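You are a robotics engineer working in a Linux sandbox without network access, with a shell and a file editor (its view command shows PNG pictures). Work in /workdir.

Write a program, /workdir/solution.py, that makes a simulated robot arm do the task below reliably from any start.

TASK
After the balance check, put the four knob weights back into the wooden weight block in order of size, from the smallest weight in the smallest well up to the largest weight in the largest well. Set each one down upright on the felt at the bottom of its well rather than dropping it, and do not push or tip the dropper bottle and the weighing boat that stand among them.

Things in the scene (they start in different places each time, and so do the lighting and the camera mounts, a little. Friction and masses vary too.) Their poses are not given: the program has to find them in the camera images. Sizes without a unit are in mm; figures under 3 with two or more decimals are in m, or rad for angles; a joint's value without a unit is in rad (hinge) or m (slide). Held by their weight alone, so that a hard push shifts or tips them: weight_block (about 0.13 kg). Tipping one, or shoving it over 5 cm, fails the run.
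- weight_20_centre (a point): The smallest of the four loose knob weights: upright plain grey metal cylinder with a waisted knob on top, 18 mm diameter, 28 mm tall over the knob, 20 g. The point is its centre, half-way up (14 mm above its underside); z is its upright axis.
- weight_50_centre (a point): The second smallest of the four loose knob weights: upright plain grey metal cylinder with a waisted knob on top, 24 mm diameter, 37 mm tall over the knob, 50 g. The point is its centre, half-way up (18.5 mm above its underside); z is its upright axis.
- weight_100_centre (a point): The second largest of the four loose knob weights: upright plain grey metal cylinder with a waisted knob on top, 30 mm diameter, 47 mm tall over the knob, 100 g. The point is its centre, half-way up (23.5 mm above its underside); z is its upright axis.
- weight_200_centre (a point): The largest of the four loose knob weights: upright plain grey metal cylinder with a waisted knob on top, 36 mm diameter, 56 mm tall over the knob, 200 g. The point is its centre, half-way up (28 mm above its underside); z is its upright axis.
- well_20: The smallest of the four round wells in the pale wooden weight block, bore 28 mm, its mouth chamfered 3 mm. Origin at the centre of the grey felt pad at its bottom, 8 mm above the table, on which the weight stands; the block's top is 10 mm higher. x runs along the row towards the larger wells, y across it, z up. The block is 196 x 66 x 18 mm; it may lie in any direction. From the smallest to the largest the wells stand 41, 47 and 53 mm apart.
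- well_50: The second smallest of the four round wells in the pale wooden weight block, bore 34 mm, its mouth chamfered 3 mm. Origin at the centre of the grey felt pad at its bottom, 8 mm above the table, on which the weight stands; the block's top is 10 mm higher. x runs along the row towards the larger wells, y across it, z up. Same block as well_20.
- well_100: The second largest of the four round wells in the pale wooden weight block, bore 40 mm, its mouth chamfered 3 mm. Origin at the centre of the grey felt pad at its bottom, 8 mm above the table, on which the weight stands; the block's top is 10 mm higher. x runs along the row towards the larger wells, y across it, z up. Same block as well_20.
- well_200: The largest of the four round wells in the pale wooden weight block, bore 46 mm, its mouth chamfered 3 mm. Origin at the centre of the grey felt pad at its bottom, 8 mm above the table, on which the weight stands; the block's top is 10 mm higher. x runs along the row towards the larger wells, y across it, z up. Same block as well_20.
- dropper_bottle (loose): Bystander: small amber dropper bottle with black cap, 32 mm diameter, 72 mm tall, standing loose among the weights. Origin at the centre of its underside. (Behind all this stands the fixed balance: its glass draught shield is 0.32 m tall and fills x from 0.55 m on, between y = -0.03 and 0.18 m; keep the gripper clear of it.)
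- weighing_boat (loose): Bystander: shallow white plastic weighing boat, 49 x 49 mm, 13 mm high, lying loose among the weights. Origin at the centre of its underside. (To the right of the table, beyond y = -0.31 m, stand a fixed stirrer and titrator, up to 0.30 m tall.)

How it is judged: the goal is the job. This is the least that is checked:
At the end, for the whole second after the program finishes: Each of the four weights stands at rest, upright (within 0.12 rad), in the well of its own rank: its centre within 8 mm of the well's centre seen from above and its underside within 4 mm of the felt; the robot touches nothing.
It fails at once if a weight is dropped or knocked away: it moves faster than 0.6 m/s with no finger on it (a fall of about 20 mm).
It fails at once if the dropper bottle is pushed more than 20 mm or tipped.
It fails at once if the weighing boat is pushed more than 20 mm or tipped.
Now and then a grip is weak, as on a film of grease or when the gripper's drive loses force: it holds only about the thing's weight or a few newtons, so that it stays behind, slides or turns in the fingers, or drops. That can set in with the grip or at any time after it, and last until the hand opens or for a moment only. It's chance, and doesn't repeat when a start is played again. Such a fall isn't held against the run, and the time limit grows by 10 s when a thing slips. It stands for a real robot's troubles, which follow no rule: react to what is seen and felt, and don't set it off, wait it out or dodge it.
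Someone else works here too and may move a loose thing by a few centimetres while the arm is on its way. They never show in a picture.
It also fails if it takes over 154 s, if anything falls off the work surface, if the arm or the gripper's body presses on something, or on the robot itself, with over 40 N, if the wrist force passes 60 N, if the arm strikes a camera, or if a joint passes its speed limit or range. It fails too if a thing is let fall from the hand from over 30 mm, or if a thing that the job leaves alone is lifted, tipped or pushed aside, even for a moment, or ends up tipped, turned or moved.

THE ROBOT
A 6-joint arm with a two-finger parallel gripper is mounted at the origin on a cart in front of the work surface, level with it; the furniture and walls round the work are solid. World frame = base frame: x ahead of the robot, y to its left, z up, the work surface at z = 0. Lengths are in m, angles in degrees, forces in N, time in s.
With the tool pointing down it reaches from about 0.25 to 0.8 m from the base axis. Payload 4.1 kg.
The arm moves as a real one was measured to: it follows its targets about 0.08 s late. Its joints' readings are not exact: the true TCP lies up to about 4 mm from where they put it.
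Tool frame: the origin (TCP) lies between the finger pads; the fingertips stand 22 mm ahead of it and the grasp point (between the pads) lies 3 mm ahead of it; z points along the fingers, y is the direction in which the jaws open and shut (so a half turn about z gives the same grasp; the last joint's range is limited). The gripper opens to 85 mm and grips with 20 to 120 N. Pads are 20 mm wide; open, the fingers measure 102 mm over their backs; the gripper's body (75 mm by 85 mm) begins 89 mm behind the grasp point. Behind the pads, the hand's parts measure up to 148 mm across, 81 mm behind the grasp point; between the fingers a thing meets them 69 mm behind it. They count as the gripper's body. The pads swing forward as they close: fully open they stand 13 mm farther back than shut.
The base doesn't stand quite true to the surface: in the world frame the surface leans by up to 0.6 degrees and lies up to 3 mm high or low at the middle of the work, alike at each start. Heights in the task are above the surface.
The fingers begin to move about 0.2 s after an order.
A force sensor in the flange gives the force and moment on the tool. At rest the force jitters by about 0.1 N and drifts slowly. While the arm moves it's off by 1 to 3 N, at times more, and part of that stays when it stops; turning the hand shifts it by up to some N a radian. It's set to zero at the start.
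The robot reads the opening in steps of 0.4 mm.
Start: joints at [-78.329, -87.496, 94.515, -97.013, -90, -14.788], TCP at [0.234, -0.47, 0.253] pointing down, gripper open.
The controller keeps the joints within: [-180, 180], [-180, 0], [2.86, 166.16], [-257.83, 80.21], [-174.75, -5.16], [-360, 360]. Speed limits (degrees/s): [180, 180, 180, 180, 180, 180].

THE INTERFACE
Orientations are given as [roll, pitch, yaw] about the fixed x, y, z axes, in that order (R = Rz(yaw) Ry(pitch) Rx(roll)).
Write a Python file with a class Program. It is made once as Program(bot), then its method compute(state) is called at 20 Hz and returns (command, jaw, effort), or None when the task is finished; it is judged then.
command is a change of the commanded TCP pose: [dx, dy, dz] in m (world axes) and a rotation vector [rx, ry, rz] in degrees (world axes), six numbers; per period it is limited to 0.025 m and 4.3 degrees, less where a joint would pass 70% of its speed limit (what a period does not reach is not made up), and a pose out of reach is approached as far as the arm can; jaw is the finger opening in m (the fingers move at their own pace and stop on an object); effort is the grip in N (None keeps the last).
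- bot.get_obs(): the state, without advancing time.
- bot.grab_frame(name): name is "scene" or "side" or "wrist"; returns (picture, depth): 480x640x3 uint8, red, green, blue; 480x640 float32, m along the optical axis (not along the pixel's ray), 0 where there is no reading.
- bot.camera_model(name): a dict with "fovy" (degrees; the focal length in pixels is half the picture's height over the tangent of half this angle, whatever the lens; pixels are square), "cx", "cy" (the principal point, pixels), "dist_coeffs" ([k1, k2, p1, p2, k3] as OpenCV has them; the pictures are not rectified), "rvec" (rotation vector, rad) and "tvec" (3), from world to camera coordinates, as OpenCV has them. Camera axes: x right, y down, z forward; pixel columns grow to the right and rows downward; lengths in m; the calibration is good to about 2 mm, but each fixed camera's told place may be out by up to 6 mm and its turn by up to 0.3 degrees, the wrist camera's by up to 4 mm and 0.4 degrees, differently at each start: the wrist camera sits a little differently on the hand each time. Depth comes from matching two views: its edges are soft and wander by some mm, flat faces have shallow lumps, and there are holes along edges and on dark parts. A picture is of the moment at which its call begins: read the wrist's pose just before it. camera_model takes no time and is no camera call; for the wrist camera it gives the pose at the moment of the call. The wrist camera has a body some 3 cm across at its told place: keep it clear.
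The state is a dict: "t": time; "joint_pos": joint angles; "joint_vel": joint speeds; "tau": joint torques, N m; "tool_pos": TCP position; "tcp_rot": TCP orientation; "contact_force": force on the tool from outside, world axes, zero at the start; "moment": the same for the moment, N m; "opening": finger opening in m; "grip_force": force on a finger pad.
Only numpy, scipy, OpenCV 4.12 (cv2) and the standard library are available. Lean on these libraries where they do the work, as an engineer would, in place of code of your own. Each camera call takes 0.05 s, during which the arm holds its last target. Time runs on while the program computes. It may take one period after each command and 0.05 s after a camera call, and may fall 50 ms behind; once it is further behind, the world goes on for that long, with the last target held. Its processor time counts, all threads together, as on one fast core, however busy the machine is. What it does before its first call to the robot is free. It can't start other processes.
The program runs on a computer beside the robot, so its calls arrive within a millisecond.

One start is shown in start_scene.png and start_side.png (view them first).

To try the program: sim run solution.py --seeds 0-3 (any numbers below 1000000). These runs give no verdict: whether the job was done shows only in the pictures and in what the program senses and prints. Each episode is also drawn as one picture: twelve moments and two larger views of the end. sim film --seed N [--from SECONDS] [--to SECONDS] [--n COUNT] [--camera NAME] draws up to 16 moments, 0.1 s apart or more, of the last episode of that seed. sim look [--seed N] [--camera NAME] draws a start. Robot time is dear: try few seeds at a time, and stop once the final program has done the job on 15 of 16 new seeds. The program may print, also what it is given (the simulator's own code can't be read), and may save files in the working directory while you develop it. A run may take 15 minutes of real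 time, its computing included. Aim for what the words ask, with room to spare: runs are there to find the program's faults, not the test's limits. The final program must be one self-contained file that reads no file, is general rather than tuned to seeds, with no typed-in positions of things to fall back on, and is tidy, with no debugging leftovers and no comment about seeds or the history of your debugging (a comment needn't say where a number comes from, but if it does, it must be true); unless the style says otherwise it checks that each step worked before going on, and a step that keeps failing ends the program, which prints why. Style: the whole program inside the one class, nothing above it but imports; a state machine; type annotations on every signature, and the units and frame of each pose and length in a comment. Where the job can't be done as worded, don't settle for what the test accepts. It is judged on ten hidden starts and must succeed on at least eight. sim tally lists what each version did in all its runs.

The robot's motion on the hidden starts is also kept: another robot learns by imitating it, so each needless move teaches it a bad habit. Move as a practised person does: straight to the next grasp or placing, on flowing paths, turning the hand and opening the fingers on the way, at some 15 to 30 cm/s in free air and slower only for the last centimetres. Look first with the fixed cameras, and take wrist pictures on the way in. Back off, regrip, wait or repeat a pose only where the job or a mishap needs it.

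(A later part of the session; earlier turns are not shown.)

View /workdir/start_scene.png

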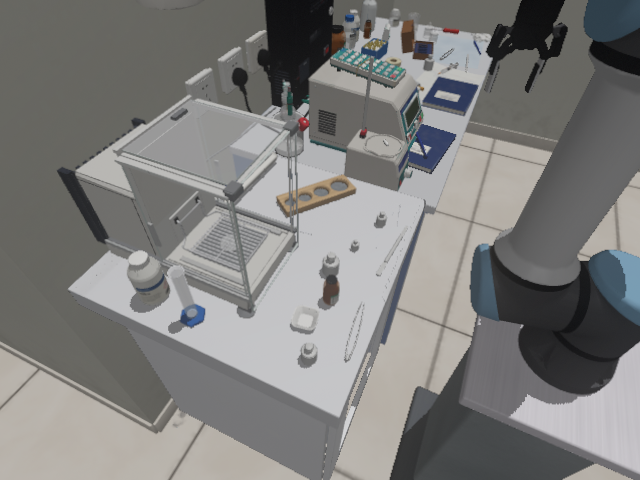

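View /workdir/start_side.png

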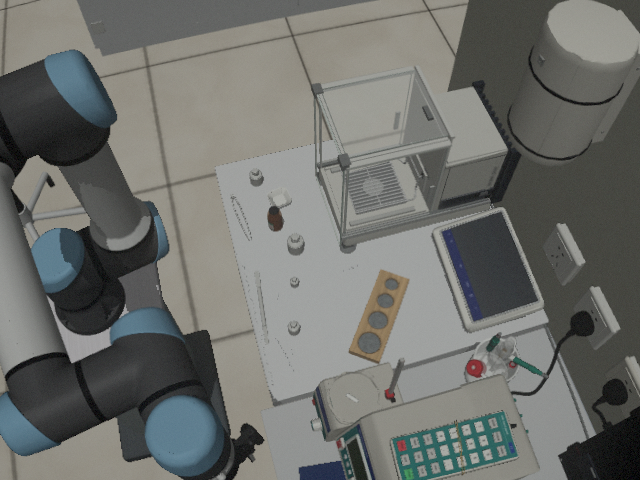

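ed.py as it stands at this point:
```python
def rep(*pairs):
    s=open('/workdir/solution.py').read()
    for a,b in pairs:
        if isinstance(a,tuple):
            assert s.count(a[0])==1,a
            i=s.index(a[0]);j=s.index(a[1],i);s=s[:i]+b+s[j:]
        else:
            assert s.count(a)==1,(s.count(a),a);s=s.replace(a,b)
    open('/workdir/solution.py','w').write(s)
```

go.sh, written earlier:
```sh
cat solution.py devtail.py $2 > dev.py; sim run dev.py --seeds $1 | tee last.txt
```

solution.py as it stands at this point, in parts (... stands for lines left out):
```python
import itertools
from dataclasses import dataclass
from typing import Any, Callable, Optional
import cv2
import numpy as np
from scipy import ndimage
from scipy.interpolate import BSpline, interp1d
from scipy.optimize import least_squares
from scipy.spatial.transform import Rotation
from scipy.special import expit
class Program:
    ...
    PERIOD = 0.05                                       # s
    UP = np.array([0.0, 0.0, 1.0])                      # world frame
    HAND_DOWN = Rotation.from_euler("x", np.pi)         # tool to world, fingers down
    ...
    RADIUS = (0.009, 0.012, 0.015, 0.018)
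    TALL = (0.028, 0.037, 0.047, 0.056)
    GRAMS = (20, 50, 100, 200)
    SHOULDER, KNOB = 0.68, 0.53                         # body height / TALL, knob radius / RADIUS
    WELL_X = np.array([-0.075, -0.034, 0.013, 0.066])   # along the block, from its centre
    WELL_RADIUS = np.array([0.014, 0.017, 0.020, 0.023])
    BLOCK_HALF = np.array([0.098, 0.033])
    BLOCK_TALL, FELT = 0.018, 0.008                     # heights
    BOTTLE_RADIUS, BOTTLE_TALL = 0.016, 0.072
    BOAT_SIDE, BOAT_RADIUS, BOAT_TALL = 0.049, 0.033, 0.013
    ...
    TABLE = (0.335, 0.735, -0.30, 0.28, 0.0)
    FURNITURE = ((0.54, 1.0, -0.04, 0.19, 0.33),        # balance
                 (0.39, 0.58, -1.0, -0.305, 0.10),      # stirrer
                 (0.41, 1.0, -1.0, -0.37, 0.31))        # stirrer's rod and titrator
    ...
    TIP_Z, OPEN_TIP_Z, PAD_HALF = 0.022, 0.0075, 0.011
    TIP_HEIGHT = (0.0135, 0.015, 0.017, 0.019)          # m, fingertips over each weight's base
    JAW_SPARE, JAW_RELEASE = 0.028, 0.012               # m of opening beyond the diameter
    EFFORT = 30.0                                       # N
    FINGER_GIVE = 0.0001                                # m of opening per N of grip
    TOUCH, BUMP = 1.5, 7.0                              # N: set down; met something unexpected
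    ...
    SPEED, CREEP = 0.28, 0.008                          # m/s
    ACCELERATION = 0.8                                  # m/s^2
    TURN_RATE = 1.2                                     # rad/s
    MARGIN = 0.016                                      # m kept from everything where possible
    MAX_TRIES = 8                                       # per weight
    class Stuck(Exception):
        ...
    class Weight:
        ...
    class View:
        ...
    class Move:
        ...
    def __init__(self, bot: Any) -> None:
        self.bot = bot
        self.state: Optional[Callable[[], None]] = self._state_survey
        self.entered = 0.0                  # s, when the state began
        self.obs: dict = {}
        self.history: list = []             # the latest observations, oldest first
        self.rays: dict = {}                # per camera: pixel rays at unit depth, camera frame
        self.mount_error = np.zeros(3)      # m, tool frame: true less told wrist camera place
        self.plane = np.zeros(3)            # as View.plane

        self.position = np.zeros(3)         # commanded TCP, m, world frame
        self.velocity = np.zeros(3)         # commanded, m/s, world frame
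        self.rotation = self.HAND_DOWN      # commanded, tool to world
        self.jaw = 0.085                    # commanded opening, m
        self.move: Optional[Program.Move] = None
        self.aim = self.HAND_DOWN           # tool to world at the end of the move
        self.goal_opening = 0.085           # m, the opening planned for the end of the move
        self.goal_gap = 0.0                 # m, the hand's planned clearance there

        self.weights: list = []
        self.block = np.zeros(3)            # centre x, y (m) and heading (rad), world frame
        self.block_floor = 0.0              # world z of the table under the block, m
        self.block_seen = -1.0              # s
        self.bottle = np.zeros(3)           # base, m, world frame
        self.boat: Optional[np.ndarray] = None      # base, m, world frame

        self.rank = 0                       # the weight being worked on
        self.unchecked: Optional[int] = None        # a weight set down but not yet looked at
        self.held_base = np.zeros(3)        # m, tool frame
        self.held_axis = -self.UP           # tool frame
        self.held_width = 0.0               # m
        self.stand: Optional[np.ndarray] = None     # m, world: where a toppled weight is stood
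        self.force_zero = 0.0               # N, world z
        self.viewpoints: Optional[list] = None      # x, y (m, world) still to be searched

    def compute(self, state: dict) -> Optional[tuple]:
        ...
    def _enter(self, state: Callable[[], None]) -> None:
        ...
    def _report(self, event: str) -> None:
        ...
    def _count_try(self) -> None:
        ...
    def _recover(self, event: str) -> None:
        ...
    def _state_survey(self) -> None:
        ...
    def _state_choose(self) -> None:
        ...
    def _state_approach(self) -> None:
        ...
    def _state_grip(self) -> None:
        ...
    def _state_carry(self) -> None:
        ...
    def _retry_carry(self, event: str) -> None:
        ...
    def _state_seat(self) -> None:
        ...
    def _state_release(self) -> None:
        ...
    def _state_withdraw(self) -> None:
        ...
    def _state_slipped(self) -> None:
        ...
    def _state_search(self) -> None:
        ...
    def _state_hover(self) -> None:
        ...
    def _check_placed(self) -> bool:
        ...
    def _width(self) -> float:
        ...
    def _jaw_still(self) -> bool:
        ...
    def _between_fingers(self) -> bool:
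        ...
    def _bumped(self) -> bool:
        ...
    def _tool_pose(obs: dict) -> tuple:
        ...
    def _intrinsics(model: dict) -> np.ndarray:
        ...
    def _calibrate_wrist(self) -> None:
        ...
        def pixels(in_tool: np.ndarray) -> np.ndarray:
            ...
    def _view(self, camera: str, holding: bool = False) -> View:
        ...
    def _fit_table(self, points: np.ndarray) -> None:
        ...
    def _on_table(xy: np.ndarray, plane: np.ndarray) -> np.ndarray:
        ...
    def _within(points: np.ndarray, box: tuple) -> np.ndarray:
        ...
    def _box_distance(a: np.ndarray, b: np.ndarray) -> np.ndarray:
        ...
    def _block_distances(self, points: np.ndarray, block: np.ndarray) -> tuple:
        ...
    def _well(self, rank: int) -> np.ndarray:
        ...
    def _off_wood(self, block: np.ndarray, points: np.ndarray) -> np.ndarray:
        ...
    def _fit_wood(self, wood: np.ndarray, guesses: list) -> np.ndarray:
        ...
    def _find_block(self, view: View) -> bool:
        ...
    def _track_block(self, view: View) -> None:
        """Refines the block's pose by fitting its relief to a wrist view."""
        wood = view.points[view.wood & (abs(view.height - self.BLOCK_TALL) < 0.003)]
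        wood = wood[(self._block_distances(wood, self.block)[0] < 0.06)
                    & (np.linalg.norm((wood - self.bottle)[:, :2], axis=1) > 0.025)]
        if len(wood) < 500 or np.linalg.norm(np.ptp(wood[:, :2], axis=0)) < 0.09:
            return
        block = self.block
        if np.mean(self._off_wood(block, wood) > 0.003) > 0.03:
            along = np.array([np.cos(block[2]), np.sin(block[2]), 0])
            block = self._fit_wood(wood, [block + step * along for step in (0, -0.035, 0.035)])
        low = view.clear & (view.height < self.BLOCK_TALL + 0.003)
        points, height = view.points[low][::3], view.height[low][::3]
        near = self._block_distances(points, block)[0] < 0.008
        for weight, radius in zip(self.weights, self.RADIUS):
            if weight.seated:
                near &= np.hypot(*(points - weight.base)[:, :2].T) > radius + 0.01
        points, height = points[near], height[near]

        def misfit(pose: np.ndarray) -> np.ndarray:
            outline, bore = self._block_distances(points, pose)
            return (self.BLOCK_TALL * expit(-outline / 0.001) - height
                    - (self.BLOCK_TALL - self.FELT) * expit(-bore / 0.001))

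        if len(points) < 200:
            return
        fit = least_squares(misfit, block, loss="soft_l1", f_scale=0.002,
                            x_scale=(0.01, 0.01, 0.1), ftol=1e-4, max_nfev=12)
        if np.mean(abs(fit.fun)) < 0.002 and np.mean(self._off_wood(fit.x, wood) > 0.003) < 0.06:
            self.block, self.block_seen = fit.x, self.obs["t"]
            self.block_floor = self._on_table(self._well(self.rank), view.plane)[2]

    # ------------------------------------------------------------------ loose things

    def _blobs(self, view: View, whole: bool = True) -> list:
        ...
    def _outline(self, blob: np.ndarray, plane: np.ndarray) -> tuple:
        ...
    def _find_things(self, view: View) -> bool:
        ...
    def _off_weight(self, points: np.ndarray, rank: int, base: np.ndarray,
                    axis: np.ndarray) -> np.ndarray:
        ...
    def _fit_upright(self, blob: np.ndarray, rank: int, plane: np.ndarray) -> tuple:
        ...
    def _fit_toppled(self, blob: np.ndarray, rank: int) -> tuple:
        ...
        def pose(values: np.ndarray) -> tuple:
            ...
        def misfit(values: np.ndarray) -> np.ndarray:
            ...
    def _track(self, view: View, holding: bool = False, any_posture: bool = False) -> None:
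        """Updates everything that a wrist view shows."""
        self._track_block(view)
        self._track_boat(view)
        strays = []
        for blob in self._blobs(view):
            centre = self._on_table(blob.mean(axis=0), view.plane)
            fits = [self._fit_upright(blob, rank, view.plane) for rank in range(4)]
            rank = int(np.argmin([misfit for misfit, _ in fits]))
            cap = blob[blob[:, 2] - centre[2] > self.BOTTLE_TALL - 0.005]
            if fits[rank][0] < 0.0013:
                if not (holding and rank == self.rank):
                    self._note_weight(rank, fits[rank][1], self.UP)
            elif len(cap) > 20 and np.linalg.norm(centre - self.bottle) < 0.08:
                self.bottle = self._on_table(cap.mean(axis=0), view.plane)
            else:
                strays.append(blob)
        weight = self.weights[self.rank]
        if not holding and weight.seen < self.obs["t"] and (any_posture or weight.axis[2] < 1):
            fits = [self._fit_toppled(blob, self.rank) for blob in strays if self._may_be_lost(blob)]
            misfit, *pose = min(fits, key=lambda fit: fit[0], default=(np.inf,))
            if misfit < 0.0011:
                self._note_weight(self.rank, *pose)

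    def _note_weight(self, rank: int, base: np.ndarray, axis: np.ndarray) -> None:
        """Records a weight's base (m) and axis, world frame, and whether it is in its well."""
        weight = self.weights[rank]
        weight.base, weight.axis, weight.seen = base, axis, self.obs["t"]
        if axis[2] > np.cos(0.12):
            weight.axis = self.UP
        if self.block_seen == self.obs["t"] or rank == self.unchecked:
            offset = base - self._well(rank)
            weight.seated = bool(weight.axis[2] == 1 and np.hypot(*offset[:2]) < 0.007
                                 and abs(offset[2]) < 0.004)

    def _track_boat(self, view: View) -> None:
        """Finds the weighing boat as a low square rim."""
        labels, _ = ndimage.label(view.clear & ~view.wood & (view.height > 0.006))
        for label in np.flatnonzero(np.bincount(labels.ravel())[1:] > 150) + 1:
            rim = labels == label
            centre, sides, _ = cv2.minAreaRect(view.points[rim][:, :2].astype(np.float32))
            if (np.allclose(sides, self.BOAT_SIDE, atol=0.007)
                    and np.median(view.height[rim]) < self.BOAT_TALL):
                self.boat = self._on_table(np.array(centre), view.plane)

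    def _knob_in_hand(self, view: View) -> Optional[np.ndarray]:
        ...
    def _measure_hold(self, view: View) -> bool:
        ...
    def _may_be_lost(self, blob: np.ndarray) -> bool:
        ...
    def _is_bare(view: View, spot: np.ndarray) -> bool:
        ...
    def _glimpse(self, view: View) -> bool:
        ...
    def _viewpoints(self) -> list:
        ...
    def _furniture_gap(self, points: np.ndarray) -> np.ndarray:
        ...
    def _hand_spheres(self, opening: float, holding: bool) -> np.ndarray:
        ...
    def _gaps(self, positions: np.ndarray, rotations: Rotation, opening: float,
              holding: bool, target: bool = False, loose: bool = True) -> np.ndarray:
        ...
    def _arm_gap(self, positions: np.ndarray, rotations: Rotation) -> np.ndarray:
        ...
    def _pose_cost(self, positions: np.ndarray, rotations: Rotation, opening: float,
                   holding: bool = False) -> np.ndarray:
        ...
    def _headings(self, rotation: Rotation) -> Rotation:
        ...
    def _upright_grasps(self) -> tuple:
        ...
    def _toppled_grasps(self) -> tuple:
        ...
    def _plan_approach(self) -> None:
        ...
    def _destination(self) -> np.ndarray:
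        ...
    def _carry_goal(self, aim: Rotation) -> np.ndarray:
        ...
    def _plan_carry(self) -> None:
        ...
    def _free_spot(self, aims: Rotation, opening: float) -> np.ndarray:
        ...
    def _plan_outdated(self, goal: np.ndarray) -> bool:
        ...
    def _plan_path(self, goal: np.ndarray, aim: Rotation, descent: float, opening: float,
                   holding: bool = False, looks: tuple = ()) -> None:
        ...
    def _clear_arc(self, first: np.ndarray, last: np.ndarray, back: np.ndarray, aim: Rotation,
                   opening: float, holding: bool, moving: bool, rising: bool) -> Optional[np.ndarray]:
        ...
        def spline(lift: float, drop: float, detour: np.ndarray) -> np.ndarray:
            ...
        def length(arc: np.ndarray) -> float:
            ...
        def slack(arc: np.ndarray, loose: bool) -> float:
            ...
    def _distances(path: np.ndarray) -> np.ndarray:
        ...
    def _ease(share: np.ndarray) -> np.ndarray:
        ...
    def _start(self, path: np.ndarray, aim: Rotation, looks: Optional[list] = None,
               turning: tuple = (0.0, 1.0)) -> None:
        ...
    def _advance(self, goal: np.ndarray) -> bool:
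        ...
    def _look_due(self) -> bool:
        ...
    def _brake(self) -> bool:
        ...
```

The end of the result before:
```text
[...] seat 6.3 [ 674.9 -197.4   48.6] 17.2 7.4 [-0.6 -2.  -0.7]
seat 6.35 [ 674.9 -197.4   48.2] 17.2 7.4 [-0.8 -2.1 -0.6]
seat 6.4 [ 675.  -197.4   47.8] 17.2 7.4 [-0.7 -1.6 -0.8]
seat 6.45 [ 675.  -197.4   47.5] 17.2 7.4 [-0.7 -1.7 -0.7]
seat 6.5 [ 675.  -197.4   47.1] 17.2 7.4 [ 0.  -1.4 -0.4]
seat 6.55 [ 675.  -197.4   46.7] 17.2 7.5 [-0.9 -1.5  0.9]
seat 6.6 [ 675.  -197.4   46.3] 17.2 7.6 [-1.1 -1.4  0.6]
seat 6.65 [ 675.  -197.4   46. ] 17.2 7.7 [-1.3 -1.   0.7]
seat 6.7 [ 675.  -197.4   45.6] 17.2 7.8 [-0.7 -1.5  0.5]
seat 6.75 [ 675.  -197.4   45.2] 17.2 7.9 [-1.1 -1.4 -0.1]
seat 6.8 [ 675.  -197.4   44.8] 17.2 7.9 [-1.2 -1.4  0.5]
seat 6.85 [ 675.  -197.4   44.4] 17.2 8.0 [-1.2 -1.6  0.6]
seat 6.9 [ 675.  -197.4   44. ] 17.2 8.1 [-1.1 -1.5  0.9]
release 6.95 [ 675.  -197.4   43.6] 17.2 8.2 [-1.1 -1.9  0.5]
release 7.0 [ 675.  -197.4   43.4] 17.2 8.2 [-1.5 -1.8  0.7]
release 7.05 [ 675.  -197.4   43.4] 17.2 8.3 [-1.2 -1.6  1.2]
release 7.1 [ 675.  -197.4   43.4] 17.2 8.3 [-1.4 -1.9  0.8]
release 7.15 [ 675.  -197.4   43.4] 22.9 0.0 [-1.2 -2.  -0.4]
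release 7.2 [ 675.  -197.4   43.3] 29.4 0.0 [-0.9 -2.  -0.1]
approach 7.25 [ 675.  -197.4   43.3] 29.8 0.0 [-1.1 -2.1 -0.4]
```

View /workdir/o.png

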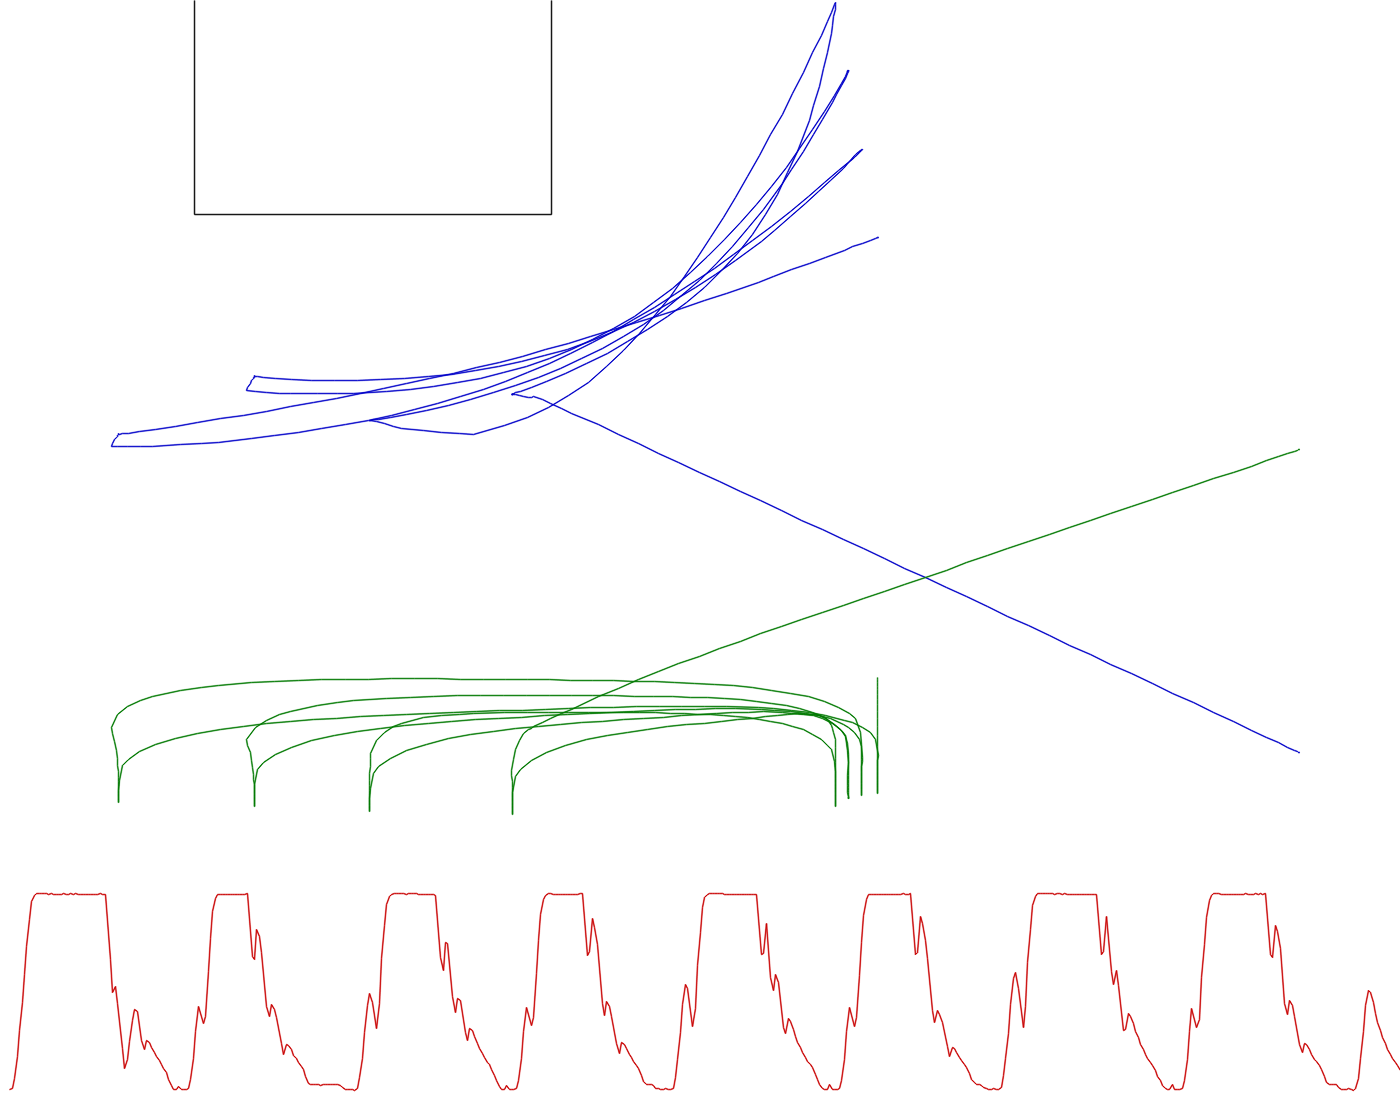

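```bash
cd /workdir; python3 - <<'E'
from ed import rep
rep(('''        weight = self.weights[rank]
        weight.base, weight.axis, weight.seen''','''        weight = self.weights[rank]
        if weight.seen < 0 and np.hypot(*(base - weight.base)[:2]) < 0.013:
            self._correct_survey(base - weight.base)
        weight.base, weight.axis, weight.seen'''),
('    def _track_boat(','''    def _correct_survey(self, error: np.ndarray) -> None:
        """Applies the fixed camera's error (m, world frame) to what only that camera has seen."""
        for weight in self.weights:
            if weight.seen < 0:
                weight.base = weight.base + error
        if not self.bottle_seen:
            self.bottle = self.bottle + error

    def _track_boat('''),
('self.bottle = self._on_table(cap.mean(axis=0), view.plane)','self.bottle, self.bottle_seen = self._on_table(cap.mean(axis=0), view.plane), True'),
('''        self.boat: Optional''','''        self.bottle_seen = False            # by the wrist camera
        self.boat: Optional'''),
('''            self.block, self.block_seen = fit.x, self.obs["t"]
            self.block_floor = self._on_table(self._well(self.rank), view.plane)[2]
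''','''            self.block, self.block_seen = fit.x, self.obs["t"]
            self.block_floor = self._on_table(self._well(self.rank), view.plane)[2]
            for rank, weight in enumerate(self.weights):
                if weight.seated:
                    weight.base = self._well(rank)
'''))
E
cat > t2.py <<'E'
Dev=Program
class Program(Dev):
    """Test only: tips one weight over gently, moves off, and lets the program recover."""
    g=None;done=False
    def to(s,p,T):
        a=s.position.copy();n=int(T/.05)
        for i in range(1,n+1): s.position=a+(p-a)*s._ease(i/n);yield
    def seq(s,ax):
        w=s.weights[s.rank];r=s.RADIUS[s.rank];piv=w.base+r*np.cross(ax,s.UP)+[0,0,.002]
        yield from s.to(s.position+[0,0,.002],.3);p0,R0=s.position.copy(),s.rotation
        for i in range(1,31):
            Q=Rotation.from_rotvec(ax*.85*s._ease(i/30));s.position=piv+Q.apply(p0-piv);s.rotation=Q*R0;yield
        s.jaw=2*r+.02;yield from s.to(s.position,.8)
        yield from s.to(s.position+[0,0,.1],.8)
        for i in range(1,21): s.rotation=Rotation.from_rotvec(ax*.85*(1-s._ease(i/20)))*R0;yield
        yield from s.to(s.position+[0,-.05,0],.5);s.done=True;s._recover('TOPPLED by test');yield
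    def _state_carry(s):
        if not s.done and s.g is None and s.rank>=int(s.id)%4:
            for sg in (1,-1) if int(s.id)%8<4 else (-1,1):
                ax=s.rotation.apply([0,sg,0]);b=s.weights[s.rank].base;Q=Rotation.from_rotvec(ax*.85)
                if s._gaps(b+Q.apply(s.position-b)+[0,0,.008],Q*s.rotation,.05,False).min()>.004: s.g=s.seq(ax);break
        if s.g and not s.done: next(s.g)
        else: super()._state_carry()
E
bash go.sh 10-15 t2.py
```

```text
seed 10: ran (46.33 s, 0.07 s of it while the program computed)
  peaks (forces smoothed over 0.04 s; joint_speed as a share of its limit): {'wrist_N': 11.87, 'joint_speed': 0.67}
  printed:
    id 107739
    26.4 s: the 200 g weight TOPPLED by test
    Stopped: the 200 g weight is not in its well after 8 tries.
     0 [-0.   0.1 -0.3] |  1 [-0.1  0.2 -0.3] |  2 [-0.  -0.1 -0.4] dz ['0.1', '0.2', '0.1', '-1.6', '0.5', '0.5', '0.5', '0.5', '0.5', '0.5'] mingap 6.6 cpu 0.085
seed 11: ran (24.9 s, 0.05 s of it while the program computed)
  peaks (forces smoothed over 0.04 s; joint_speed as a share of its limit): {'wrist_N': 7.66, 'joint_speed': 0.41}
  printed:
    id 136683
    Done: each weight was seen standing in its well.
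     0 [-0.2  0.3  0.4] |  1 [-0.2  1.   0.5] |  2 [-1.1  0.7  0.5] |  3 [-0.5 -0.3 -0. ] dz ['0.0', '0.0', '0.3', '0.4'] mingap 6.6 cpu 0.065
seed 12: stopped at 23.18 s: the arm or the gripper's body pressed on something with over 40 N (23.18 s, 0.07 s of it while the program computed)
  peaks (forces smoothed over 0.04 s; joint_speed as a share of its limit): {'wrist_N': 12.79, 'joint_speed': 0.45}
  printed:
    id 668471
seed 13: ran (34.35 s, 0.1 s of it while the program computed)
  peaks (forces smoothed over 0.04 s; joint_speed as a share of its limit): {'wrist_N': 19.26, 'joint_speed': 0.39}; upsets: ['weight_20 was moved 32 mm at 2.1 s']
  printed:
    id 048529
    15.2 s: the 50 g weight TOPPLED by test
    Stopped: the 50 g weight is not in its well after 8 tries.
     0 [-0.3  0.2 -0.3] dz ['0.0', '2.6', '0.4', '0.4', '0.4', '0.4', '0.4', '0.4'] mingap 9.9 cpu 0.084
seed 14: ran (37.28 s, 0.08 s of it while the program computed)
  peaks (forces smoothed over 0.04 s; joint_speed as a share of its limit): {'wrist_N': 21.93, 'joint_speed': 0.39}
  printed:
    id 762397
    7.6 s: the 20 g weight met something on the way down
    7.7 s: the 20 g weight met something on the way down
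    17.3 s: the 50 g weight TOPPLED by test
    Stopped: the 50 g weight is not in its well after 8 tries.
     0 [-0.   0.7  0.6] dz ['0.0', '-2.7', '0.4', '0.4', '0.4', '0.1', '0.4', '0.4'] mingap 9.9 cpu 0.095
seed 15: ran (34.8 s, 0.05 s of it while the program computed)
  peaks (forces smoothed over 0.04 s; joint_speed as a share of its limit): {'wrist_N': 7.09, 'joint_speed': 0.45}
  printed:
    id 277841
    15.1 s: the 50 g weight TOPPLED by test
    Stopped: the 50 g weight is not in its well after 8 tries.
     0 [0.4 0.3 0.4] dz ['0.0', '0.5', '0.4', '0.4', '0.4', '0.4', '0.4', '0.4'] mingap 9.9 cpu 0.085
seed 10 drawn, picture: /workdir/pics/film_48_10.png
seed 11 drawn, picture: /workdir/pics/film_48_11.png
seed 12 drawn, picture: /workdir/pics/film_48_12.png
seed 13 drawn, picture: /workdir/pics/film_48_13.png
seed 14 drawn, picture: /workdir/pics/film_48_14.png
seed 15 drawn, picture: /workdir/pics/film_48_15.png
6 run
```

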